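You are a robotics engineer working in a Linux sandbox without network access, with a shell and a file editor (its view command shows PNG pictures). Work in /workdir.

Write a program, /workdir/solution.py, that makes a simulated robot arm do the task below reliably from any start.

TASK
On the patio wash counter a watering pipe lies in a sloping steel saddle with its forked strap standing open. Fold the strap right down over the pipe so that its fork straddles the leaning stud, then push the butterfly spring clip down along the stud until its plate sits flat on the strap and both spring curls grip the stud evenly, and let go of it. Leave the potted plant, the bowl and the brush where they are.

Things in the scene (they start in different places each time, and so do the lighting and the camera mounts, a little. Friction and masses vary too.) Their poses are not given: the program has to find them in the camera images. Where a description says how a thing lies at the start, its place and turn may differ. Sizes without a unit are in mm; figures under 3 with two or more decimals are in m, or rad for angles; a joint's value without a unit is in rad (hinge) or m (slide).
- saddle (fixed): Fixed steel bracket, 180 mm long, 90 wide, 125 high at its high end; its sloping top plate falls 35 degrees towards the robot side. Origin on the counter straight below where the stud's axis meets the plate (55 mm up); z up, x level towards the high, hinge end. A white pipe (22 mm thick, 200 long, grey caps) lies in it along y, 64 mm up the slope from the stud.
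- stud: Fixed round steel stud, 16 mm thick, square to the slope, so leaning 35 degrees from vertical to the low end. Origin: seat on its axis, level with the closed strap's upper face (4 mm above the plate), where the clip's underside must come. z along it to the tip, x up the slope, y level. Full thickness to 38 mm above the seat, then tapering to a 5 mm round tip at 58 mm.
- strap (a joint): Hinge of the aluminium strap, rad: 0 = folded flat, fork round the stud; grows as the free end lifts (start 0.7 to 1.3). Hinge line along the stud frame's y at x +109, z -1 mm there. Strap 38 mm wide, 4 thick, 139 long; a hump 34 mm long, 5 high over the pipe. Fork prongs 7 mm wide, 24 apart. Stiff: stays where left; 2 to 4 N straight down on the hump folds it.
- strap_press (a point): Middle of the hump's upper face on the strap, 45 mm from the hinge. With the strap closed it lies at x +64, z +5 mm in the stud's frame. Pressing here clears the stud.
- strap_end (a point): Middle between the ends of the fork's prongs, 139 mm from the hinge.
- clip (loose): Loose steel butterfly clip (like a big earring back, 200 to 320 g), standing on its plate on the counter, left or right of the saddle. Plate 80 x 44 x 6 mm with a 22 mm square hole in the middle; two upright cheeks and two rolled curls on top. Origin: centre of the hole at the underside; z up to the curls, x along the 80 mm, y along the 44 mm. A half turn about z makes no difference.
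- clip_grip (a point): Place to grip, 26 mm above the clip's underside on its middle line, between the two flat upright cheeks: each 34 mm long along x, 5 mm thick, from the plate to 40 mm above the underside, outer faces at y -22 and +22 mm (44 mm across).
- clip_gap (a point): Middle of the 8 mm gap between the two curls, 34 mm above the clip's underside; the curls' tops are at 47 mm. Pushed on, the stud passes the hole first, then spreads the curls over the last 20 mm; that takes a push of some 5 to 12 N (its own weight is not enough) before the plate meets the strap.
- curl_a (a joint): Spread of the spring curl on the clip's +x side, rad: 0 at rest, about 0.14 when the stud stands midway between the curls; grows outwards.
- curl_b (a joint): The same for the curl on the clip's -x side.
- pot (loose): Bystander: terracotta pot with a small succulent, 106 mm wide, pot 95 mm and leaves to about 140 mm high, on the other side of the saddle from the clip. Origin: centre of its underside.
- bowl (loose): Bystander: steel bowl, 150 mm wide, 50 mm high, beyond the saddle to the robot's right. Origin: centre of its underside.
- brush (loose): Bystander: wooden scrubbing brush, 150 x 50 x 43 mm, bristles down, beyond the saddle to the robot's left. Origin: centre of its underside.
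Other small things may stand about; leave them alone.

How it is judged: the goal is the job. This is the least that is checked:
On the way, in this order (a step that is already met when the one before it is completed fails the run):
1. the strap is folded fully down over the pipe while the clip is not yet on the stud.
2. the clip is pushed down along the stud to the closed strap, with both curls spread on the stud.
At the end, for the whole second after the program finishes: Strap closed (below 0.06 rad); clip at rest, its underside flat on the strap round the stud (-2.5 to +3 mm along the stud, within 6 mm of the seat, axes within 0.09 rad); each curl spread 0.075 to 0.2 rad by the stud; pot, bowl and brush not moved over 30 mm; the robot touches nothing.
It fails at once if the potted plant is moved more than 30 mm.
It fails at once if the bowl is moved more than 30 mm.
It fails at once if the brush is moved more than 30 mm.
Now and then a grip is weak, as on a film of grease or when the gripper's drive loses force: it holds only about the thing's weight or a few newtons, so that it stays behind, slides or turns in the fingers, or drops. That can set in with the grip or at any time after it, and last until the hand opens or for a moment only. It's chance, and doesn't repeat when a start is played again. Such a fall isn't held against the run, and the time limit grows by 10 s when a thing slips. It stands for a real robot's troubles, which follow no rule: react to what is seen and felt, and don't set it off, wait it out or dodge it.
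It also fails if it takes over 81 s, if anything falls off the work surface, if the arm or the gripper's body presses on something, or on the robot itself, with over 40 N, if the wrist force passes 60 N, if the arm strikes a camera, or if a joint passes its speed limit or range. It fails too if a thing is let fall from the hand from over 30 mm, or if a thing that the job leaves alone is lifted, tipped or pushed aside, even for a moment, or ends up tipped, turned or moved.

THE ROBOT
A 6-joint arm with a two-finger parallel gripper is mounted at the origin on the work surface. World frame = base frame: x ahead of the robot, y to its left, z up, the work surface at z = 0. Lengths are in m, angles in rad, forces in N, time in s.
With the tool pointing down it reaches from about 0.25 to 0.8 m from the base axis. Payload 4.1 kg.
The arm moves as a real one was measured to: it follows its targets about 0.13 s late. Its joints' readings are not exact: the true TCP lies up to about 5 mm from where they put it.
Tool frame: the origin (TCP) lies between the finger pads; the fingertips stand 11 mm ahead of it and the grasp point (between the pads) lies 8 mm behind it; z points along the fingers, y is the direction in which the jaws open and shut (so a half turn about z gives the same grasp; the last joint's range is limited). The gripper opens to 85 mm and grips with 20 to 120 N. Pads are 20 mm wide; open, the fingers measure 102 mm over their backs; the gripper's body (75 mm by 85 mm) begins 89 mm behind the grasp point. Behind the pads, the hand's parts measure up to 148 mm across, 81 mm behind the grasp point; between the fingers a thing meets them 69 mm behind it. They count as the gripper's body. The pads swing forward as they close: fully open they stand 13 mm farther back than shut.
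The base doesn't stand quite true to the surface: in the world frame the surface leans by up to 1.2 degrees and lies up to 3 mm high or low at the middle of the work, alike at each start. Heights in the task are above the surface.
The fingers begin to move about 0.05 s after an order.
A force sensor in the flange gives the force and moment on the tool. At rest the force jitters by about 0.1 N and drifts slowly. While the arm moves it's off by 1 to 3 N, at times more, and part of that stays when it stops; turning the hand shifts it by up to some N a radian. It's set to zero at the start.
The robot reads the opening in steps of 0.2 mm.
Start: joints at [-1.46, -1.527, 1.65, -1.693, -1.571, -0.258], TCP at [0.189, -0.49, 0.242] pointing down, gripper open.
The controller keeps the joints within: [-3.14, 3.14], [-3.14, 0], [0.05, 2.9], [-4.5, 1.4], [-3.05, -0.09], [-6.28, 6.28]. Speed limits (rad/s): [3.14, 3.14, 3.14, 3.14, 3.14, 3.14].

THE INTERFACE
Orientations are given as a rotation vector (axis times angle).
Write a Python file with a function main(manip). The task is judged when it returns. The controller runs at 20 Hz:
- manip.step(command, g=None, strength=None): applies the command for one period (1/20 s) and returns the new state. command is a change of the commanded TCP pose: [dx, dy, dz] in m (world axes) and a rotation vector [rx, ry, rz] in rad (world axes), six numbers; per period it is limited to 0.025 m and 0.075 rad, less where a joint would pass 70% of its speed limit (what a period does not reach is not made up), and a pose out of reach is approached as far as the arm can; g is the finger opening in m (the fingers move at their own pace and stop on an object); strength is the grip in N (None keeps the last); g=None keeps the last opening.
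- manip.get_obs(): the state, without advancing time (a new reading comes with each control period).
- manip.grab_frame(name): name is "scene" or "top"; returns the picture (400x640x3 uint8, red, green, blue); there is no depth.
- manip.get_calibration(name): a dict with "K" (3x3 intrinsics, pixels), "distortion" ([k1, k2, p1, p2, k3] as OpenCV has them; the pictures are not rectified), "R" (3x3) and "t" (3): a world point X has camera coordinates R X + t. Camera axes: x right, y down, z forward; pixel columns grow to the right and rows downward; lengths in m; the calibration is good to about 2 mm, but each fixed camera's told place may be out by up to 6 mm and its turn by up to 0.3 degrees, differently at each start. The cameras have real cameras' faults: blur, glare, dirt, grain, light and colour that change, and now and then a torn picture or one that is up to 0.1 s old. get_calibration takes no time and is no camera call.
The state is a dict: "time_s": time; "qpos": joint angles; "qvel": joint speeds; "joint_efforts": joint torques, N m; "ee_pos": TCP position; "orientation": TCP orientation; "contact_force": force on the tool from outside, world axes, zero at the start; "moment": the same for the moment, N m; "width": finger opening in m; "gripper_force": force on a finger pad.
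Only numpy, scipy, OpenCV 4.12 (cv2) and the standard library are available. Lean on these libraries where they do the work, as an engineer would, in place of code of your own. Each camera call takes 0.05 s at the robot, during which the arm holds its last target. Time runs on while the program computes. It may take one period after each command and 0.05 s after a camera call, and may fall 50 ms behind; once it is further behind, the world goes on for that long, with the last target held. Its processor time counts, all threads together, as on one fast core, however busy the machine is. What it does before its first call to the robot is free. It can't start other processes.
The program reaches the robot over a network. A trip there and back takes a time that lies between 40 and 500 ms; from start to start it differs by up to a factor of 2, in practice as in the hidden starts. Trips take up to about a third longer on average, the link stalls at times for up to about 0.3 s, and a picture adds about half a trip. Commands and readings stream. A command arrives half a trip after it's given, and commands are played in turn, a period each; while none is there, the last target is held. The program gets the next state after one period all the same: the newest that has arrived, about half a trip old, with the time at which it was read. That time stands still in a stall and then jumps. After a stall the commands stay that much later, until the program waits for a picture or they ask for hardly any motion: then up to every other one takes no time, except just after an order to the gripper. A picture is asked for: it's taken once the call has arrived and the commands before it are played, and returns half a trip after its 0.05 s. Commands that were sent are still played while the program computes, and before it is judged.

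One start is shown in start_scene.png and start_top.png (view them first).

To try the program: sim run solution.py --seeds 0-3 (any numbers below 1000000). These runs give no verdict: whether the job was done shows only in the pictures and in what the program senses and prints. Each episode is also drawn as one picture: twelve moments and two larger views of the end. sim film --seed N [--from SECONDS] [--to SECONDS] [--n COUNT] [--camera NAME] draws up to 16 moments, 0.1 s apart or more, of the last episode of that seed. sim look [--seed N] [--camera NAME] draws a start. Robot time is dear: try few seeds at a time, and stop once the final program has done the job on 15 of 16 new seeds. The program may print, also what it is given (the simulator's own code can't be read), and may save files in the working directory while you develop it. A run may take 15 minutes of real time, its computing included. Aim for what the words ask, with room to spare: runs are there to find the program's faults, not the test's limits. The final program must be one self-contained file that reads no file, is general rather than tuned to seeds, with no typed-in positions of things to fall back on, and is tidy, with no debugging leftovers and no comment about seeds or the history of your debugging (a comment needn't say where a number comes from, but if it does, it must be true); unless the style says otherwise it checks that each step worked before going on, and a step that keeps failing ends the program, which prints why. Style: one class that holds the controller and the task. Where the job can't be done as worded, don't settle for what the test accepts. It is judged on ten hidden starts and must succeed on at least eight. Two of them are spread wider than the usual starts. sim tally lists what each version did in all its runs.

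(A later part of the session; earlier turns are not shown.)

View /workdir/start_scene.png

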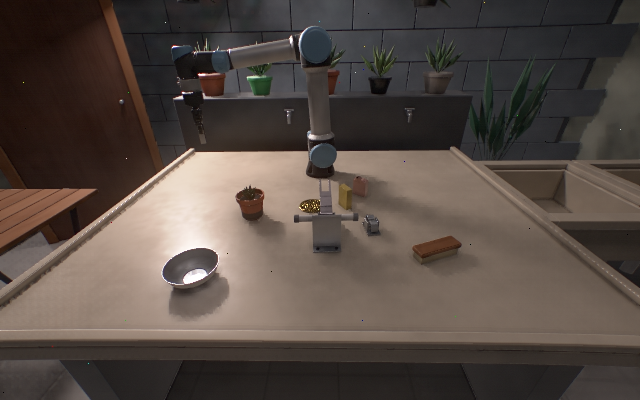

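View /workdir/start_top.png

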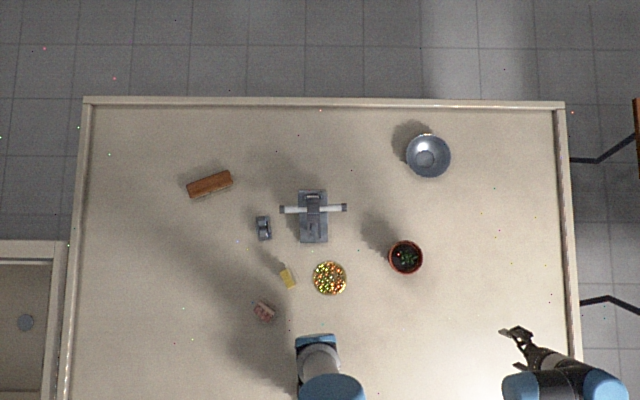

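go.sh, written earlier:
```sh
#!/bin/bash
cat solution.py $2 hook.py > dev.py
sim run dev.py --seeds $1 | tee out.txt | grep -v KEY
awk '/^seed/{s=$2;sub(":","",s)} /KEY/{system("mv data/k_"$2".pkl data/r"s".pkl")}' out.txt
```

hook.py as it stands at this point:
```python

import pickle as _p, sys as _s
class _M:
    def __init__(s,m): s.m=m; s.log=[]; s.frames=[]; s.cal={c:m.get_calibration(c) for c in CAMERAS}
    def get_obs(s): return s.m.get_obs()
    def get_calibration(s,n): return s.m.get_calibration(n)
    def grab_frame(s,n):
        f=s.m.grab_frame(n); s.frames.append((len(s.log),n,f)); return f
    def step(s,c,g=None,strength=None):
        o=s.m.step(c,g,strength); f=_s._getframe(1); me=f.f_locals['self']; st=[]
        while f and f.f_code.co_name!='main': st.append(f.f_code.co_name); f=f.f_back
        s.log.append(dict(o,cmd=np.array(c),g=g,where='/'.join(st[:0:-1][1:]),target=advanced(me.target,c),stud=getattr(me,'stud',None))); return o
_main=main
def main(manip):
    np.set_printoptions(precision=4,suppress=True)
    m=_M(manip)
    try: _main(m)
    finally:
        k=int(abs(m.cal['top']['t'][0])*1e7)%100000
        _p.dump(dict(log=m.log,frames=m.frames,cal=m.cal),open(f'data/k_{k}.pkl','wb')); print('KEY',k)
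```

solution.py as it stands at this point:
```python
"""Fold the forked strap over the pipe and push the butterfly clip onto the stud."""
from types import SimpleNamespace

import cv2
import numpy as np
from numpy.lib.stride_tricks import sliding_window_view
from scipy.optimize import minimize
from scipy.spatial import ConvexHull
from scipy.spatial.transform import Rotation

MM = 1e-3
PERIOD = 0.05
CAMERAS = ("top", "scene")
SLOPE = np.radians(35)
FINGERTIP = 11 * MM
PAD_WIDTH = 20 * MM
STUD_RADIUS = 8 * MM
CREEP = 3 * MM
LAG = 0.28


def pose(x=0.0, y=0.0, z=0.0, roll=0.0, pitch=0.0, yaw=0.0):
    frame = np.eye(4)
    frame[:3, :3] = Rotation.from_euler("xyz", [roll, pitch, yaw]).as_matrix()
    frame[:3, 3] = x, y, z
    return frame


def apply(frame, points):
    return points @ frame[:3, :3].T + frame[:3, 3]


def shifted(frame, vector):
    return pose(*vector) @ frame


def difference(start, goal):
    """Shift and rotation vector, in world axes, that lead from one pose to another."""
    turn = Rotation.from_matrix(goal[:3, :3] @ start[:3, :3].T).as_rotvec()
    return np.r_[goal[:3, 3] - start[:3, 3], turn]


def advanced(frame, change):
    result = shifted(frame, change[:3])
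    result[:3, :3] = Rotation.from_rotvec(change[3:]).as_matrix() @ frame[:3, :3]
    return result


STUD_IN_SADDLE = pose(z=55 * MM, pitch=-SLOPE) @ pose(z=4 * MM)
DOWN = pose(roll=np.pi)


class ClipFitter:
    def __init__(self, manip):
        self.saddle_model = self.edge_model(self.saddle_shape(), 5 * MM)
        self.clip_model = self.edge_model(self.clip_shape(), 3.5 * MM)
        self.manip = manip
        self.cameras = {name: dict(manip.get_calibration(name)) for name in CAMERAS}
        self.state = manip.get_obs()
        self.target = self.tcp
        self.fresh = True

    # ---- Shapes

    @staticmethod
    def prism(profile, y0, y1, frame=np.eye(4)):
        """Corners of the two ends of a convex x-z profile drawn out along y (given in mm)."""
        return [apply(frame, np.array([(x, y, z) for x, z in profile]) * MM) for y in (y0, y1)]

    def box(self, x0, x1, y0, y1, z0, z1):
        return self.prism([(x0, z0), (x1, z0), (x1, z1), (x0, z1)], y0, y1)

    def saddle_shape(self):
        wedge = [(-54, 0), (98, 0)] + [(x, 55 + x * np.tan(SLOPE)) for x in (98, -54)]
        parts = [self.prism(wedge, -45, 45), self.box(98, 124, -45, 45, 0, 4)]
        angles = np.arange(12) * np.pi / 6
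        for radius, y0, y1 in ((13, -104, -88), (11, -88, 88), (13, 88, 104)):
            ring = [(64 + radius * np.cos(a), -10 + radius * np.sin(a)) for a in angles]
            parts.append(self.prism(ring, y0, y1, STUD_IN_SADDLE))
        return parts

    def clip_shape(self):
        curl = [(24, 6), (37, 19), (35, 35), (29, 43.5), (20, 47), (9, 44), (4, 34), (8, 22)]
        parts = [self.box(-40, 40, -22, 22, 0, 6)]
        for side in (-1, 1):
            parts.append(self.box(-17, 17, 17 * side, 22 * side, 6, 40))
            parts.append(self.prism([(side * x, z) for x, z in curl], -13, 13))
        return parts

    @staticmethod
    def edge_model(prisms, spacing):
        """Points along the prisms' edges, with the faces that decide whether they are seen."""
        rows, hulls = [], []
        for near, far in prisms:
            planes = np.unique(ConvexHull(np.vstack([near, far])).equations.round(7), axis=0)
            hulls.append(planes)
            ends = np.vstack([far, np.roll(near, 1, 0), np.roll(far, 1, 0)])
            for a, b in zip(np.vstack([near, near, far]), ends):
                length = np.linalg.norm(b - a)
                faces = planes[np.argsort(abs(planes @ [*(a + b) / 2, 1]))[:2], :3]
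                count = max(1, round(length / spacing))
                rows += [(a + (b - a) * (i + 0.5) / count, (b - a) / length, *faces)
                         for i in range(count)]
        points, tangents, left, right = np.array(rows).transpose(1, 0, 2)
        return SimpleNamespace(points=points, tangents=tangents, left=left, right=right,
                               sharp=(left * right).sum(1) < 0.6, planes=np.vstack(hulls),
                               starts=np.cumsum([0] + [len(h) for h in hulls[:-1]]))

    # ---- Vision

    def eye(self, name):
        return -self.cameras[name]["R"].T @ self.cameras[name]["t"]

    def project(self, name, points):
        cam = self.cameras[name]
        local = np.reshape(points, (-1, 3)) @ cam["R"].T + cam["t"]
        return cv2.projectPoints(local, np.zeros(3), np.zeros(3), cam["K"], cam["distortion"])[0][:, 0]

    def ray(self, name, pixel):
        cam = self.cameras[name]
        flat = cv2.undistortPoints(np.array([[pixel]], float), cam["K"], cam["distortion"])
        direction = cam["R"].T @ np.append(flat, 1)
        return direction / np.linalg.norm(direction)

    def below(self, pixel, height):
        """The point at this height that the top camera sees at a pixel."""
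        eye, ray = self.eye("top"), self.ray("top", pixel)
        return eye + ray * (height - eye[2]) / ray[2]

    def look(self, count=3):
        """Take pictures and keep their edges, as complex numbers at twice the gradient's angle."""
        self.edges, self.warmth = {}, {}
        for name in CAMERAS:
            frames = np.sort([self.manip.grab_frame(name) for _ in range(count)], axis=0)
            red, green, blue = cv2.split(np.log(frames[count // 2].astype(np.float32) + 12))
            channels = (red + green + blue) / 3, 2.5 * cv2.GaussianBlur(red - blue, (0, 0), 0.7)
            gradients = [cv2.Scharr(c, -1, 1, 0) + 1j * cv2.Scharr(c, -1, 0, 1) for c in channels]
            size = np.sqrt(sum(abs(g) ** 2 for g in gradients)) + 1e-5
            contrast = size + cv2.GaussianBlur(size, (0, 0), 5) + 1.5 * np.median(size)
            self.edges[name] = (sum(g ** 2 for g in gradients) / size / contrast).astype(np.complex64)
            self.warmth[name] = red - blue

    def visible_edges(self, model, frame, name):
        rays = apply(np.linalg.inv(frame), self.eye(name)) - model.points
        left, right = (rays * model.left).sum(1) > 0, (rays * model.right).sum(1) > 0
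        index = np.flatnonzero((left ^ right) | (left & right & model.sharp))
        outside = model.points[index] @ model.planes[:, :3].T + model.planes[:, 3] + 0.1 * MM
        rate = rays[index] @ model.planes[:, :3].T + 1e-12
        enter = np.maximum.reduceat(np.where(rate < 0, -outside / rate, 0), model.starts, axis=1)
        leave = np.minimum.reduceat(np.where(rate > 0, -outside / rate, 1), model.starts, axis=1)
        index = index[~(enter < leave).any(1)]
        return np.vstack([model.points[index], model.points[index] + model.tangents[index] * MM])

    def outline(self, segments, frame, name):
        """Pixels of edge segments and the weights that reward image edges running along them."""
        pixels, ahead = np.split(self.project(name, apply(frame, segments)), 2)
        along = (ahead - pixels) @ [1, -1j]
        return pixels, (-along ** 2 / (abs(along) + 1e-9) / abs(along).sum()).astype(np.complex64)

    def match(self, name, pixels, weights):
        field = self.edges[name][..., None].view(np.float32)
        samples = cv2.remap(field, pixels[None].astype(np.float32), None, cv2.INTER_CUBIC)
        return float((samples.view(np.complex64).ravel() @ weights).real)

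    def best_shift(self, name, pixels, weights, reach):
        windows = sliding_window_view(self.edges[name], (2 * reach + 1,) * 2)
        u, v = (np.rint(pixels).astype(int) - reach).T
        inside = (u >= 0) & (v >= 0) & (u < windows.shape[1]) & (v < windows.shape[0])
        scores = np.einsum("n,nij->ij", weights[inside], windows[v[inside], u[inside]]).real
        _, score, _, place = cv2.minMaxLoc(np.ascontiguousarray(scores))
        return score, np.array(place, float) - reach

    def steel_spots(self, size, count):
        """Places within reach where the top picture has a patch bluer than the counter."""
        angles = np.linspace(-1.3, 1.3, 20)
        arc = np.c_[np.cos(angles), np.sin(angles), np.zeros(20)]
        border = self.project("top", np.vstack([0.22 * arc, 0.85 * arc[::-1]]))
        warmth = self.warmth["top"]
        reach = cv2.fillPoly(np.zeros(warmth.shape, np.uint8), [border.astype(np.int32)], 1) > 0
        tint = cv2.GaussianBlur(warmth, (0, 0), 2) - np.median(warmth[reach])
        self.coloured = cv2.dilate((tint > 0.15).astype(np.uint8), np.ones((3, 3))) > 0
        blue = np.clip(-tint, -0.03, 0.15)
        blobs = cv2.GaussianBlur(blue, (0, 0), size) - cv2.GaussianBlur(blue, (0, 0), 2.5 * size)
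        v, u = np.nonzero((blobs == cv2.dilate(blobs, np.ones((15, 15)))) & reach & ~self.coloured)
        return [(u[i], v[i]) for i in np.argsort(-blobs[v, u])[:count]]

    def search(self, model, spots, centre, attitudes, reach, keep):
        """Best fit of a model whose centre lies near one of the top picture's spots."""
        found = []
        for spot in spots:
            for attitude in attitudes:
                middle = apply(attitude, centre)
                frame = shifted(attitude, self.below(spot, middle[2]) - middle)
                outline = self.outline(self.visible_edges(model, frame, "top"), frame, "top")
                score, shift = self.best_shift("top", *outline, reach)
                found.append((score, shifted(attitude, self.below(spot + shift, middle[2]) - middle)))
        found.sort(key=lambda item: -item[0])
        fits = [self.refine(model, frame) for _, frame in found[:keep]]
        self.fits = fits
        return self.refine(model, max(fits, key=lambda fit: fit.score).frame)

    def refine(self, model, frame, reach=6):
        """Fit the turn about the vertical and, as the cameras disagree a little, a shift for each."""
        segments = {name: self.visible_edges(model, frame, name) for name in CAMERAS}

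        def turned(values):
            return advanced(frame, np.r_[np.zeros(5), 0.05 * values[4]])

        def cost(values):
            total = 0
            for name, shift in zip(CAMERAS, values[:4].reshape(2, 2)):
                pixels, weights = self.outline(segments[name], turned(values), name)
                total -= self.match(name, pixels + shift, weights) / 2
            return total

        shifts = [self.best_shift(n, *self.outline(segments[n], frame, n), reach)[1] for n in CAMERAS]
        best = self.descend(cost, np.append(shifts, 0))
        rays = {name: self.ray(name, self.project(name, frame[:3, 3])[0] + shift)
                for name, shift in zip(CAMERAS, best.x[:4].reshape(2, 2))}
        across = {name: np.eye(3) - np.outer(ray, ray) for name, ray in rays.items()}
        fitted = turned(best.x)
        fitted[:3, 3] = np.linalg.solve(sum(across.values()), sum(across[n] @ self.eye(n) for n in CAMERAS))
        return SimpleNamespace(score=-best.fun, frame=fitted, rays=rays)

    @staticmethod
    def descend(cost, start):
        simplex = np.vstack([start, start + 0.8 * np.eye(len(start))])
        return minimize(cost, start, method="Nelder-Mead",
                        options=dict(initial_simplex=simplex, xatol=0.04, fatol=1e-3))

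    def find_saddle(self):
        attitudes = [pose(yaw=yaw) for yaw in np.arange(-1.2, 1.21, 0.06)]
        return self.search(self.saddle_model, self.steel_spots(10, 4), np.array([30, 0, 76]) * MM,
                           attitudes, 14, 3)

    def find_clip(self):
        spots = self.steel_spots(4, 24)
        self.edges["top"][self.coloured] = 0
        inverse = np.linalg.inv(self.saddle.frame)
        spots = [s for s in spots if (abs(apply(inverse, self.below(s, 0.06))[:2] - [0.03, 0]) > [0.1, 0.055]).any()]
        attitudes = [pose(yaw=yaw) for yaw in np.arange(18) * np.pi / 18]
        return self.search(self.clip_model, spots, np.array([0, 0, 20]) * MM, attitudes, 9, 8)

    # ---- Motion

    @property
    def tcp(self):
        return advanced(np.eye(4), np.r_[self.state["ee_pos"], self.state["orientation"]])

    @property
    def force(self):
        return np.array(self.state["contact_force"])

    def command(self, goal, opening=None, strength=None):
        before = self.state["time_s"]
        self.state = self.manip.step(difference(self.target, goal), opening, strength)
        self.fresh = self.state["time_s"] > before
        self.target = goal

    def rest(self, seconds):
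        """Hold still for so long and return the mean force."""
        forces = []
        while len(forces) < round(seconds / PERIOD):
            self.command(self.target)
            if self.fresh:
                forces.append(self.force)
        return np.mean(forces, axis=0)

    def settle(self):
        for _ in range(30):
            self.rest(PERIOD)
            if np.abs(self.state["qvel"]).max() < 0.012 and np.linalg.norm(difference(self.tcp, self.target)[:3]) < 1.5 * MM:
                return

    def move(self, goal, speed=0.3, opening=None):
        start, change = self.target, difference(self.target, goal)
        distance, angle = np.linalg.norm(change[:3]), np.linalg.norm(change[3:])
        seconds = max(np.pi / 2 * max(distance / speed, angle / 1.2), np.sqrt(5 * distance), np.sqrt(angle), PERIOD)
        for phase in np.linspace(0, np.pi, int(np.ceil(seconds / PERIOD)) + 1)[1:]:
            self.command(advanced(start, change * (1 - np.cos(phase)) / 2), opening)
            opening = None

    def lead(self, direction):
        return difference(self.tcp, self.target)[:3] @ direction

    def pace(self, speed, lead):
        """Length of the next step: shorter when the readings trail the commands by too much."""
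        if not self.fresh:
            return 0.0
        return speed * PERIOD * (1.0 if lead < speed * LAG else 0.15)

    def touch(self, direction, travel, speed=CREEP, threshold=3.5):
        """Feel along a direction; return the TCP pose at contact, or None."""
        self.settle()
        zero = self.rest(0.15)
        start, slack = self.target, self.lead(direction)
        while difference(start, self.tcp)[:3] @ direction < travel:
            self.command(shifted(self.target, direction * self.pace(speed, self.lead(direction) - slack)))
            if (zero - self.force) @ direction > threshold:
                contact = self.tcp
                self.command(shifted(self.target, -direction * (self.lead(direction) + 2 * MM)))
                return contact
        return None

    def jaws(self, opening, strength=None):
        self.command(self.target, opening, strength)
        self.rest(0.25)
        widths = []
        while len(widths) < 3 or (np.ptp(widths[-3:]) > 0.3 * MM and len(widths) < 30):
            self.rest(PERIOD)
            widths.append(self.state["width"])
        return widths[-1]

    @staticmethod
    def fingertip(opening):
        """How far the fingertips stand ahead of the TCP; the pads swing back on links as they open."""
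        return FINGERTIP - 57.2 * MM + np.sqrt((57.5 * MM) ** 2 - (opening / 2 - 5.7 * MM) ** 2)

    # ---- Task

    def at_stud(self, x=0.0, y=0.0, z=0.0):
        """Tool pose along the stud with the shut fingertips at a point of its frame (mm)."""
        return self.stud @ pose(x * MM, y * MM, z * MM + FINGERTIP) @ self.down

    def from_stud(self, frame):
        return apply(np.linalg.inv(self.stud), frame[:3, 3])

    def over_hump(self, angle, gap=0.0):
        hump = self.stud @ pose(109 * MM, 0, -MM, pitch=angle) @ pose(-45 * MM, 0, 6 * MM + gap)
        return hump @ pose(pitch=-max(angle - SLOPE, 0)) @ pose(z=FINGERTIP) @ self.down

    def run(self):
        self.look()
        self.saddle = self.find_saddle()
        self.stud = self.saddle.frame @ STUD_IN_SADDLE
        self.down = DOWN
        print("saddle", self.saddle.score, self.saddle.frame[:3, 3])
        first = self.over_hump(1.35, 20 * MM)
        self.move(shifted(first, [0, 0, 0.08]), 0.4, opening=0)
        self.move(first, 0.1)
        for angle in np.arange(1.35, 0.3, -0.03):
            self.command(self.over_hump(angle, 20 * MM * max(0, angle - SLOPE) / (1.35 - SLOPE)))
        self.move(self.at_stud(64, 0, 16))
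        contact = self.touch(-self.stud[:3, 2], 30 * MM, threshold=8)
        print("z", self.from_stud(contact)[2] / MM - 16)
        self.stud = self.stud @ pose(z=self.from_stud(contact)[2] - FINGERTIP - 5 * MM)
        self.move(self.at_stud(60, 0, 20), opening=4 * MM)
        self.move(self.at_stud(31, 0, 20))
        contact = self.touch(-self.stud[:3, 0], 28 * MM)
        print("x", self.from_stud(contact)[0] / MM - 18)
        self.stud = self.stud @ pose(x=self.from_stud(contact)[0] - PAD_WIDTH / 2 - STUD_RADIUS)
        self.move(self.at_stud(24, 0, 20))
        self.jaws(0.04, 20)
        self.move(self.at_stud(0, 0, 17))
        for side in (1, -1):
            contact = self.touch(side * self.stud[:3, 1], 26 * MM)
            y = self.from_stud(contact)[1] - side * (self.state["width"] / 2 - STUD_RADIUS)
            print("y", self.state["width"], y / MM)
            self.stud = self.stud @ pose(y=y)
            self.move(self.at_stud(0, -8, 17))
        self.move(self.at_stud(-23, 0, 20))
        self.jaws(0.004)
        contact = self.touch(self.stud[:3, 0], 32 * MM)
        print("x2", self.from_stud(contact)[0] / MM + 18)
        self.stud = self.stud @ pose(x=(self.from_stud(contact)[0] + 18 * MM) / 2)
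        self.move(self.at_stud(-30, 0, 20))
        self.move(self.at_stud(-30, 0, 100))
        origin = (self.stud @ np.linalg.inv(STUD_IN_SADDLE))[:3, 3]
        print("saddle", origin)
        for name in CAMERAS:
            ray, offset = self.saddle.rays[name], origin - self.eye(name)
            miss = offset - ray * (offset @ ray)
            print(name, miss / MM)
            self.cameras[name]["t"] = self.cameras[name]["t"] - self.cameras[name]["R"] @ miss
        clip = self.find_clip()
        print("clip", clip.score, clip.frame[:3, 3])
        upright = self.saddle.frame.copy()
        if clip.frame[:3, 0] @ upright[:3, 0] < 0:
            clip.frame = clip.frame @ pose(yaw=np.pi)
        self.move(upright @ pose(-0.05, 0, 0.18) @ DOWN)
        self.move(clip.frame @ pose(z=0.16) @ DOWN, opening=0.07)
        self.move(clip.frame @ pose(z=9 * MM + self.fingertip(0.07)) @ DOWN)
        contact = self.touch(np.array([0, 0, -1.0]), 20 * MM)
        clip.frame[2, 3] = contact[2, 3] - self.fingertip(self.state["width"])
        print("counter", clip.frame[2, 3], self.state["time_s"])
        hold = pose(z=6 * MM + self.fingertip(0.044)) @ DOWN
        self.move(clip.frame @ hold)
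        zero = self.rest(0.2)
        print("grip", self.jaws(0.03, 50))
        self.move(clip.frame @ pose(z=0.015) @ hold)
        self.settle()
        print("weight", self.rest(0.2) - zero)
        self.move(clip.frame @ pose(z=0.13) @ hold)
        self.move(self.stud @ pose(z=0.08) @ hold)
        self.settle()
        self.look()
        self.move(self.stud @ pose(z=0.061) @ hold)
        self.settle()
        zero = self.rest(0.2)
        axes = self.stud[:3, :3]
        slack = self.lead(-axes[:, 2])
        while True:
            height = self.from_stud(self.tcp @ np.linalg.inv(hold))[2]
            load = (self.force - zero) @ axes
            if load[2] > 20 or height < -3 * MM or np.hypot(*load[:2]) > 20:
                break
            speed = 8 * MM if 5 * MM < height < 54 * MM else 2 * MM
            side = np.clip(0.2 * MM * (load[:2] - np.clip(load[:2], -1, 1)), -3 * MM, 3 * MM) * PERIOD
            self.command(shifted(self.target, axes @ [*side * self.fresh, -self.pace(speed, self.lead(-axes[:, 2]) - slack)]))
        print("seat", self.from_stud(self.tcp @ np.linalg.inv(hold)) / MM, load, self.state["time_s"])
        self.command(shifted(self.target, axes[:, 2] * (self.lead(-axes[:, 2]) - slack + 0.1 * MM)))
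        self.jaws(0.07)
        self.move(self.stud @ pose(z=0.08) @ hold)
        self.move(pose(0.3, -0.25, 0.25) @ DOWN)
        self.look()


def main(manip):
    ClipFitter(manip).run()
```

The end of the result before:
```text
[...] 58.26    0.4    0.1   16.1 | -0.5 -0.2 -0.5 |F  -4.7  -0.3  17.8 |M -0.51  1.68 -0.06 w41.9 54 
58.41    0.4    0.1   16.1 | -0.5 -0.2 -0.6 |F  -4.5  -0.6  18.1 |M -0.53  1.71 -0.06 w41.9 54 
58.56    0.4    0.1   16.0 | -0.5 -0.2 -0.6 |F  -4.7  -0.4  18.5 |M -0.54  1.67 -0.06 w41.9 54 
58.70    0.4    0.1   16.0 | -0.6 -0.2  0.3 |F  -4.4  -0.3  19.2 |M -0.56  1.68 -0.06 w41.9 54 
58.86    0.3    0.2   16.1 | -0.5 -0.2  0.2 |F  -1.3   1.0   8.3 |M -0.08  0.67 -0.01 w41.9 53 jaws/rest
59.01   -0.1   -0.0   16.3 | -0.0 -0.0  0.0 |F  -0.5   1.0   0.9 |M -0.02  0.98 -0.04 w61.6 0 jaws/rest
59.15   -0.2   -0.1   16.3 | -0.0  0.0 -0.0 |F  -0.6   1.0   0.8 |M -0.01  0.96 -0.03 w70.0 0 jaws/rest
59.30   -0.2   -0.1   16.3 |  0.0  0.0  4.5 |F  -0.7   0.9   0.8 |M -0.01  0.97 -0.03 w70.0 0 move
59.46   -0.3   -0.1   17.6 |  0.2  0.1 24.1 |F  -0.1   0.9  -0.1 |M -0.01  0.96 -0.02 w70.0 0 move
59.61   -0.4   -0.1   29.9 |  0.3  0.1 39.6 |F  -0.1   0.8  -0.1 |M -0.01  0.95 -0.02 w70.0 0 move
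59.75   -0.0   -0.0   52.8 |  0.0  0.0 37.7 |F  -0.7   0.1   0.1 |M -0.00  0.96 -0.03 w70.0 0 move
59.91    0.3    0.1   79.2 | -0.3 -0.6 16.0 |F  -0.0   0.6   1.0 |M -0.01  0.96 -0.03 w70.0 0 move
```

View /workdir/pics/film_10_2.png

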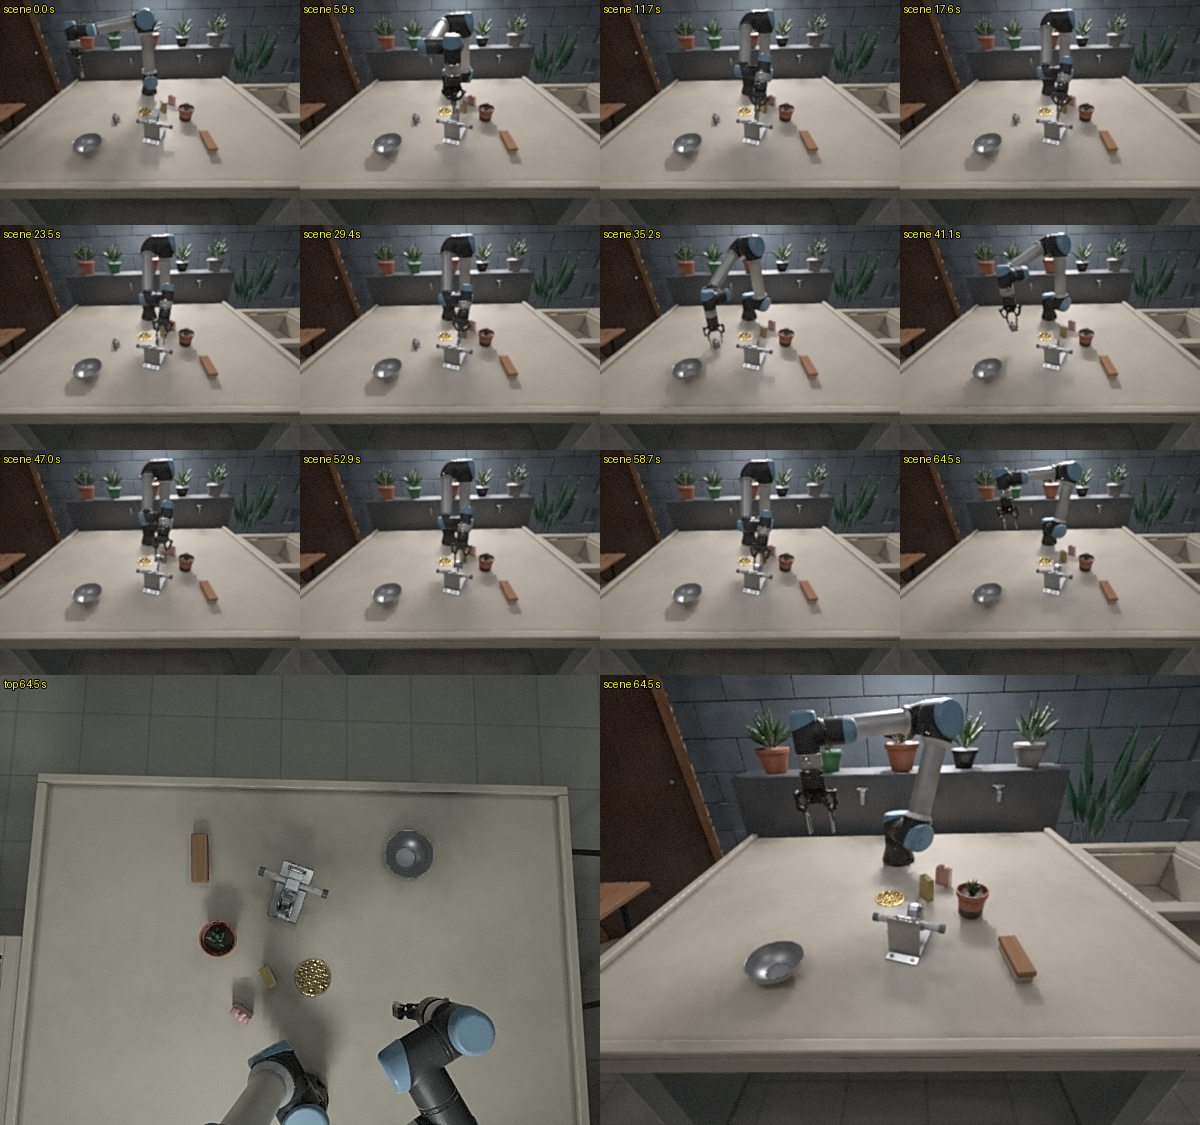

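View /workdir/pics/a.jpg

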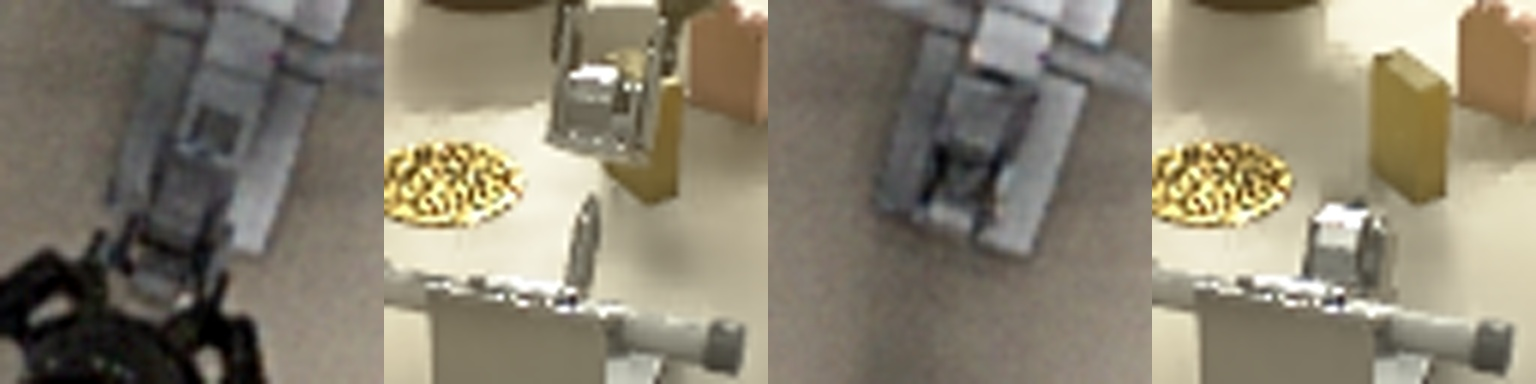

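```bash
cd /workdir; python3 - <<'E'
s=open('solution.py').read()
a=s.index('MM = 1e-3');b=s.index('def pose(')
s=s[:a]+'''MM = 1e-3
PERIOD = 0.05
CAMERAS = ("top", "scene")
UP = np.array([0.0, 0.0, 1.0])

# Parts; places along the stud and the slope are in the stud's frame.
SLOPE = np.radians(35)
STUD_RADIUS = 8 * MM
STUD_TIP = 58 * MM
HINGE = np.array([109, 0, -1]) * MM
HUMP = np.array([64, 0, 5]) * MM
CLIP_WIDTH = 44 * MM
CLIP_CENTRE = np.array([0, 0, 23]) * MM
CHEEK_TOP = 40 * MM
CURLS_CLEAR = 26 * MM  # height of the clip on the stud above which its curls are not spread

# Hand.
FINGERTIP = 11 * MM
PAD_WIDTH = 20 * MM
OPEN = 64 * MM
SQUEEZED = 34 * MM
GRIP_HEIGHT = 6 * MM  # of the fingertips above the clip's underside
GRIP_FORCE = 50

# Guarded moves. The arm is stiff along the fingers and much softer across them.
CREEP = 3 * MM  # per second, towards a hard stop
FEEL = 8 * MM  # per second, towards a soft one
LAG = 0.29  # seconds of travel by which the commands may lead the readings

MIN_SADDLE_SCORE = 0.25
MIN_CLIP_SCORE = 0.22
ATTEMPTS = 4


'''+s[b:]

s=s.replace('''    def best_shift(self, name, pixels, weights, reach):
''','''    def shift_scores(self, name, pixels, weights, reach):
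        """Match of an outline for every whole-pixel shift up to reach."""
''').replace('''        scores = np.einsum("n,nij->ij", weights[inside], windows[v[inside], u[inside]]).real
        _, score, _, place = cv2.minMaxLoc(np.ascontiguousarray(scores))
''','''        return np.einsum("n,nij->ij", weights[inside], windows[v[inside], u[inside]]).real.copy()

    def best_shift(self, name, pixels, weights, reach):
        _, score, _, place = cv2.minMaxLoc(self.shift_scores(name, pixels, weights, reach))
''')
a=s.index('        across = {name');b=s.index('    @staticmethod\n    def descend')
s=s[:a]+'''        fitted = turned(best.x)
        fitted[:3, 3] = self.triangulate(rays)
        return SimpleNamespace(score=-best.fun, frame=fitted, rays=rays)

    def triangulate(self, rays, counter_weight=0.0):
        """The point nearest to the cameras' rays and, with some weight, to the counter."""
        across = {name: np.eye(3) - np.outer(ray, ray) for name, ray in rays.items()}
        return np.linalg.solve(sum(across.values()) + counter_weight * np.outer(UP, UP),
                               sum(across[name] @ self.eye(name) for name in CAMERAS))

    def fit_sliding_clip(self, frame, xs, zs, pitches):
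        """Fit a clip that may have slid along a frame's x and z and turned about its y."""
        slides = np.array([(x, 0, z) for x in xs for z in zs])
        reach, best = 16, SimpleNamespace(score=-np.inf)
        for pitch in pitches:
            turn = pose(*CLIP_CENTRE, pitch=pitch) @ pose(*-CLIP_CENTRE)
            scores = 0
            for name in CAMERAS:
                segments = self.visible_edges(self.clip_model, frame @ turn, name)
                table = self.shift_scores(name, *self.outline(segments, frame @ turn, name), reach)
                shifts = (self.project(name, apply(frame, CLIP_CENTRE + slides))
                          - self.project(name, apply(frame, CLIP_CENTRE)) + reach)
                scores += cv2.remap(table, shifts[None].astype(np.float32), None, cv2.INTER_CUBIC)[0] / 2
            if scores.max() > best.score:
                slide = slides[scores.argmax()]
                best = SimpleNamespace(score=scores.max(), slide=slide, pitch=pitch, offset=pose(*slide) @ turn)
        return best

'''+s[b:]
a=s.index('    def settle(');b=s.index('    def move(')
s=s[:a]+'''    def settle(self):
        """Wait for the arm to reach its target, making up any motion the controller dropped."""
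        for _ in range(3):
            for _ in range(20):
                self.rest(PERIOD)
                error = difference(self.tcp, self.target)
                if (np.abs(self.state["qvel"]).max() < 0.012 and np.linalg.norm(error[:3]) < 1.5 * MM
                        and np.linalg.norm(error[3:]) < 0.01):
                    return
            goal, self.target = self.target, self.tcp
            self.move(goal, 0.05)
        raise RuntimeError("the arm does not reach its target")

'''+s[b:]
a=s.index('    # ---- Task');b=s.index('def main')
s=s[:a]+'''    # ---- Strap and stud

    def at_stud(self, x=0.0, y=0.0, z=0.0, opening=0.0):
        """Tool pose along the stud with the fingertips at a point of the stud's frame."""
        return self.stud @ pose(x, y, z + self.fingertip(opening)) @ DOWN

    def from_stud(self, frame):
        return apply(np.linalg.inv(self.stud), frame[:3, 3])

    def over_hump(self, angle):
        """Tool pose that brings the strap to an angle: upright at first, then leaning with the strap."""
        rise = max(angle - SLOPE, 0)
        hump = self.stud @ pose(*HINGE, pitch=angle) @ pose(*HUMP - HINGE) @ pose(z=27 * MM * rise)
        return hump @ pose(pitch=-rise) @ pose(z=FINGERTIP) @ DOWN

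    def survey(self):
        for _ in range(ATTEMPTS):
            self.look()
            self.saddle = self.find_saddle()
            if self.saddle.score > MIN_SADDLE_SCORE:
                self.saddle.frame[:3, 3] = self.triangulate(self.saddle.rays, counter_weight=1.0)
                self.stud = self.saddle.frame @ STUD_IN_SADDLE
                return
        raise RuntimeError("the saddle is not to be seen")

    def fold_strap(self):
        """Press the hump down to its stop, which also tells the height of the seat."""
        angles = np.arange(1.35, 0.35, -0.035)
        self.move(shifted(self.over_hump(angles[0]), 0.07 * UP), 0.45, opening=0)
        self.move(self.over_hump(angles[0]), 0.15)
        for angle in angles:
            self.command(self.over_hump(angle))
        self.move(self.at_stud(*HUMP + 14 * MM * UP))
        contact = self.touch(-self.stud[:3, 2], 28 * MM, CREEP, threshold=8)
        if contact is None:
            raise RuntimeError("the strap does not come to a stop on the saddle")
        self.stud = self.stud @ pose(z=self.from_stud(contact)[2] - FINGERTIP - HUMP[2])
        self.report("strap folded to its stop")

    def feel_stud(self):
        """Find the stud's axis with the pads' edges, then with one pad's face."""
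        height, reach = 19 * MM, PAD_WIDTH / 2 + STUD_RADIUS
        self.move(self.at_stud(HUMP[0] - 5 * MM, 0, height), opening=4 * MM)
        self.move(self.at_stud(reach + 14 * MM, 0, height))
        self.stud = self.stud @ pose(x=self.touch_stud(-self.stud[:3, 0])[0] - reach)
        self.move(self.at_stud(reach + 6 * MM, 0, height))
        play = self.jaws(CLIP_WIDTH, 20) / 2 - STUD_RADIUS
        self.move(self.at_stud(0, 0, height, CLIP_WIDTH))
        self.stud = self.stud @ pose(y=self.touch_stud(self.stud[:3, 1])[1] - play)
        self.move(self.at_stud(0, 5 * MM, height, CLIP_WIDTH))
        self.move(self.at_stud(z=0.1))
        self.report("stud found by touch")

    def touch_stud(self, direction):
        contact = self.touch(direction, 30 * MM, FEEL)
        if contact is None:
            raise RuntimeError("the stud is not where the cameras show it")
        return self.from_stud(shifted(contact, -0.3 * MM * direction))

    def align_cameras(self):
        """Shift each camera so that it shows the saddle where the fingers found it."""
        self.saddle.frame = self.stud @ np.linalg.inv(STUD_IN_SADDLE)
        for name, cam in self.cameras.items():
            ray, offset = self.saddle.rays[name], self.saddle.frame[:3, 3] - self.eye(name)
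            cam["t"] = cam["t"] - cam["R"] @ (offset - ray * (offset @ ray))

    # ---- Clip

    def holding(self):
        return abs(self.state["width"] - CLIP_WIDTH) < 5 * MM

    def step_aside(self):
        """Take the arm out of the cameras' way."""
        self.move(shifted(self.target, max(0, 0.2 - self.target[2, 3]) * UP), opening=OPEN)
        bearing = np.arctan2(self.target[1, 3], self.target[0, 3])
        self.move(pose(yaw=bearing) @ pose(0.29, 0, 0.25) @ DOWN)
        self.settle()

    def pick(self, clip):
        """Grip the clip's cheeks at a height felt from the counter, and lift it."""
        if clip[:3, 0] @ self.stud[:3, 0] < 0:
            clip = clip @ pose(yaw=np.pi)
        self.move(clip @ pose(z=0.17) @ DOWN, opening=OPEN)
        self.move(clip @ pose(z=9 * MM + self.fingertip(OPEN)) @ DOWN)
        contact = self.touch(-UP, 20 * MM, 4 * MM)
        if contact is None:
            self.report("no counter felt beside the clip")
            return False
        self.home = shifted(clip, (contact[2, 3] - self.fingertip(OPEN) - clip[2, 3]) * UP)
        self.hold = pose(z=GRIP_HEIGHT + self.fingertip(CLIP_WIDTH)) @ DOWN
        self.move(self.home @ self.hold)
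        self.rest(0.1)
        self.jaws(SQUEEZED, GRIP_FORCE)
        if not self.holding():
            self.report("the fingers did not close on the cheeks")
            self.jaws(OPEN)
            return False
        return self.carry(shifted(self.home, 0.135 * UP))

    def carry(self, clip):
        self.move(clip @ self.hold)
        if not self.holding():
            self.report("the clip slipped out of the fingers")
        return self.holding()

    def put_back(self):
        """Set the clip down where it was taken from, to grip it afresh."""
        tool = self.home @ DOWN
        hanging = apply(tool @ np.linalg.inv(self.hold), self.clip_model.points)
        self.move(self.at_stud(z=0.12))
        self.move(shifted(tool, 0.18 * UP))
        if self.holding():
            self.move(shifted(tool, (self.home[2, 3] - hanging[:, 2].min() + 12 * MM) * UP))
            self.touch(-UP, 40 * MM, 4 * MM)
        self.jaws(OPEN)

    def push(self, tool, stages, limit):
        """Go down the stud, giving way to side forces, until the push passes the limit.

        tool is the TCP's pose at height zero; each stage is a height to go down to and a speed.
        Returns the height of the stop, or None if none was met.
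        """
        self.settle()
        zero = self.rest(0.15)
        axes = self.stud[:3, :3]
        slack = self.lead(-axes[:, 2])
        deadline = self.state["time_s"] + 20
        for end, speed in stages:
            while (height := difference(tool, self.tcp)[:3] @ axes[:, 2]) > end:
                load = (self.force - zero) @ axes
                side, lead = np.linalg.norm(load[:2]), self.lead(-axes[:, 2]) - slack
                if load[2] > limit or side > 20 or self.state["time_s"] > deadline:
                    self.command(shifted(self.target, axes[:, 2] * (lead + 0.2 * MM)))
                    return height
                give = np.clip(0.3 * (load[:2] - np.clip(load[:2], -1, 1)), -4, 4) * MM * PERIOD
                step = self.pace(speed if side < 4 else CREEP, lead - max(load[2], 0) * ARM_GIVE)
                self.command(shifted(self.target, axes @ [*give * self.fresh, -step]))
        return None

    def thread(self):
        """Bring the clip over the stud, see how it sits in the fingers, push it on and let go."""
        above = self.stud @ pose(z=STUD_TIP + 32 * MM)
        if not self.carry(above):
            return False
        self.settle()
        self.look(1)
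        seen = self.fit_sliding_clip(above, np.arange(-20, 21) * MM, np.arange(-32, 9) * MM, np.arange(-10, 11) * 0.08)
        self.report(f"clip in the fingers: slid {np.round(seen.slide / MM)} mm, turned {seen.pitch:.2f} rad {seen.score:.2f}")
        if not self.holding():
            self.report("the clip slipped out of the fingers")
            return False
        stages = [(STUD_TIP - 2 * MM, 4 * MM), (CURLS_CLEAR + 2 * MM, 15 * MM), (7 * MM, FEEL), (-3 * MM, CREEP)]
        self.move(self.stud @ pose(z=STUD_TIP + 5 * MM) @ self.hold)
        stop = self.push(self.stud @ self.hold, stages, 17)
        self.report(f"stop {stop}")
        self.jaws(OPEN)
        self.seated = stop is not None and stop < 4 * MM
        return True

    def press_home(self):
        """Press on the cheeks' tops with the fingertips; their height shows that the clip is seated."""
        start = 5 * MM if self.seated else CURLS_CLEAR + 6 * MM
        self.move(self.at_stud(z=CHEEK_TOP + start, opening=SQUEEZED))
        self.rest(0.15)
        self.jaws(SQUEEZED, 20)
        stages = [(5 * MM, FEEL), (-3 * MM, CREEP)]
        stop = self.push(self.at_stud(z=CHEEK_TOP, opening=SQUEEZED), stages[self.seated:], 15)
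        self.report(f"press {stop}")
        self.move(self.at_stud(z=0.1))
        return stop is not None and abs(stop) < 1.5 * MM

    def report(self, message):
        print(f"{self.state['time_s']:5.1f} s  {message}")

    def run(self):
        self.survey()
        self.fold_strap()
        self.feel_stud()
        self.align_cameras()
        for _ in range(ATTEMPTS):
            clip = self.find_clip()
            if clip.score > MIN_CLIP_SCORE and self.pick(clip.frame) and self.thread() and self.press_home():
                return
            self.step_aside()
            self.look()


'''+s[b:]
s=s.replace("LAG = 0.29","ARM_GIVE = 0.012 * MM  # per newton along the fingers\nLAG = 0.29")
open('solution.py','w').write(s)
h=open('hook.py').read()
h=h.replace("    try: _main(m)\n","""    try:
        _main(m)
        me=_me[0]
        if me.state['time_s']<72: me.step_aside(); me.look()
""")+'''
_me=[]
def _wrap(name,after):
    f=getattr(ClipFitter,name)
    def w(self,*a,**k):
        r=f(self,*a,**k); after(self,r,a); return r
    setattr(ClipFitter,name,w)
def _a(s,r,a): _me.append(s); s._s0=s.stud.copy()
_wrap('survey',_a)
_wrap('align_cameras',lambda s,r,a:print('  #saddle',round(s.saddle.score,2),s.saddle.frame[:3,3],'err',apply(np.linalg.inv(s._s0),s.stud[:3,3]).round(4)*1e3))
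_wrap('find_clip',lambda s,r,a:print('  #clip',round(r.score,2),r.frame[:3,3],r.frame[2,:3].round(1)))
_wrap('pick',lambda s,r,a:print('  #counter err',round((s.home[2,3]-a[0][2,3])*1e3,1)))
_wrap('push',lambda s,r,a:print('  #push xy',s.from_stud(s.tcp)[:2].round(4)*1e3,r and round(r*1e3,1)))
'''
open('hook.py','w').write(h)
import pickle,numpy as np
L=pickle.load(open('data/r2.pkl','rb'))['log'];o=max(L,key=lambda o:abs(o['qvel']).max());print(o['time_s'],o['qvel'])
E
./go.sh 0-1; ./go.sh 3-4
```

```text
32.275 [-0.24786449  0.41831889 -1.24550167  1.912238    0.36051816 -0.13616078]
seed 0: stopped at 41.23 s: the program stopped with an error, or used up its computing time (41.23 s, 0.87 s of it while the program computed)
  peaks (forces smoothed over 0.04 s; joint_speed as a share of its limit): {'wrist_N': 26.7, 'joint_speed': 0.45}
  printed:
    Traceback (most recent call last):
      File "/workdir/dev.py", line 582, in main
        _main(m)
        ~~~~~^^^
      File "/workdir/dev.py", line 564, in main
        ClipFitter(manip).run()
        ~~~~~~~~~~~~~~~~~~~~~^^
      File "/workdir/dev.py", line 557, in run
        if clip.score > MIN_CLIP_SCORE and self.pick(clip.frame) and self.thread() and self.press_home():
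                                                                                       ~~~~~~~~~~~~~~~^^
      File "/workdir/dev.py", line 542, in press_home
        stop = self.push(self.at_stud(z=CHEEK_TOP, opening=SQUEEZED), stages[self.seated:], 15)
                                                                      ~~~~~~^^^^^^^^^^^^^^
    TypeError: slice indices must be integers or None or have an __index__ method
     12.2 s  strap folded to its stop
     19.9 s  stud found by touch
      #saddle 0.38 [0.4716 0.021  0.0038] err [-0.7 -1.7 -0.7]
      #clip 0.3 [ 0.5122  0.3223 -0.0019] [0. 0. 1.]
      #counter err 2.8
     29.5 s  clip in the fingers: slid [-1.  0.  0.] mm, turned 0.00 rad 0.17
      #push xy [0.1 0.1] 0.7
     39.6 s  stop 0.0007477536100640724
seed 1: stopped at 43.07 s: the program stopped with an error, or used up its computing time (43.07 s, 0.92 s of it while the program computed)
  peaks (forces smoothed over 0.04 s; joint_speed as a share of its limit): {'wrist_N': 28.82, 'joint_speed': 0.44}
  printed:
    Traceback (most recent call last):
      File "/workdir/dev.py", line 582, in main
        _main(m)
        ~~~~~^^^
      File "/workdir/dev.py", line 564, in main
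        ClipFitter(manip).run()
        ~~~~~~~~~~~~~~~~~~~~~^^
      File "/workdir/dev.py", line 557, in run
        if clip.score > MIN_CLIP_SCORE and self.pick(clip.frame) and self.thread() and self.press_home():
                                                                                       ~~~~~~~~~~~~~~~^^
      File "/workdir/dev.py", line 542, in press_home
        stop = self.push(self.at_stud(z=CHEEK_TOP, opening=SQUEEZED), stages[self.seated:], 15)
                                                                      ~~~~~~^^^^^^^^^^^^^^
    TypeError: slice indices must be integers or None or have an __index__ method
     11.7 s  strap folded to its stop
     19.1 s  stud found by touch
      #saddle 0.48 [0.5781 0.1296 0.0019] err [ 1.9 -5.8  4.7]
      #clip 0.36 [ 0.4307 -0.302   0.0052] [0. 0. 1.]
      #counter err 3.1
     29.8 s  clip in the fingers: slid [ 1.  0. -2.] mm, turned 0.00 rad 0.25
      #push xy [ 1.5 -0.1] 1.1
     41.3 s  stop 0.0011213766038130045
seed 0 drawn, picture: /workdir/pics/film_12_0.png
seed 1 drawn, picture: /workdir/pics/film_12_1.png
2 run
seed 3: stopped at 41.08 s: the program stopped with an error, or used up its computing time (41.08 s, 0.87 s of it while the program computed)
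  peaks (forces smoothed over 0.04 s; joint_speed as a share of its limit): {'wrist_N': 30.39, 'joint_speed': 0.42}
  printed:
    Traceback (most recent call last):
      File "/workdir/dev.py", line 582, in main
        _main(m)
        ~~~~~^^^
      File "/workdir/dev.py", line 564, in main
        ClipFitter(manip).run()
        ~~~~~~~~~~~~~~~~~~~~~^^
      File "/workdir/dev.py", line 557, in run
        if clip.score > MIN_CLIP_SCORE and self.pick(clip.frame) and self.thread() and self.press_home():
                                                                                       ~~~~~~~~~~~~~~~^^
      File "/workdir/dev.py", line 542, in press_home
        stop = self.push(self.at_stud(z=CHEEK_TOP, opening=SQUEEZED), stages[self.seated:], 15)
                                                                      ~~~~~~^^^^^^^^^^^^^^
    TypeError: slice indices must be integers or None or have an __index__ method
     10.5 s  strap folded to its stop
     18.5 s  stud found by touch
      #saddle 0.46 [ 0.5592 -0.0671  0.0042] err [0.2 0.4 4.6]
      #clip 0.31 [ 0.4379  0.3322 -0.0018] [0. 0. 1.]
      #counter err 2.8
     28.6 s  clip in the fingers: slid [20.  0.  8.] mm, turned -0.48 rad 0.22
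      #push xy [-2.3 -0.2] 0.9
     39.5 s  stop 0.000890457698138847
seed 4: stopped at 54.36 s: the program stopped with an error, or used up its computing time (54.36 s, 1.39 s of it while the program computed)
  peaks (forces smoothed over 0.04 s; joint_speed as a share of its limit): {'wrist_N': 26.65, 'joint_speed': 0.46}
  printed:
    Traceback (most recent call last):
      File "/workdir/dev.py", line 582, in main
        _main(m)
        ~~~~~^^^
      File "/workdir/dev.py", line 564, in main
        ClipFitter(manip).run()
        ~~~~~~~~~~~~~~~~~~~~~^^
      File "/workdir/dev.py", line 557, in run
        if clip.score > MIN_CLIP_SCORE and self.pick(clip.frame) and self.thread() and self.press_home():
                                                                                       ~~~~~~~~~~~~~~~^^
      File "/workdir/dev.py", line 542, in press_home
        stop = self.push(self.at_stud(z=CHEEK_TOP, opening=SQUEEZED), stages[self.seated:], 15)
                                                                      ~~~~~~^^^^^^^^^^^^^^
    TypeError: slice indices must be integers or None or have an __index__ method
     12.8 s  strap folded to its stop
     20.2 s  stud found by touch
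      #saddle 0.43 [0.5204 0.0068 0.0038] err [ 6.1  1.2 -1. ]
      #clip 0.37 [0.4458 0.4    0.0024] [0. 0. 1.]
     28.8 s  the clip slipped out of the fingers
      #counter err -1.7
      #clip 0.37 [0.4452 0.3963 0.0023] [0. 0. 1.]
      #counter err -1.6
     43.9 s  clip in the fingers: slid [-1.  0. -4.] mm, turned 0.00 rad 0.22
      #push xy [1.2 0. ] 5.5
     52.5 s  stop 0.005478677742561213
seed 3 drawn, picture: /workdir/pics/film_14_3.png
seed 4 drawn, picture: /workdir/pics/film_14_4.png
2 run
```

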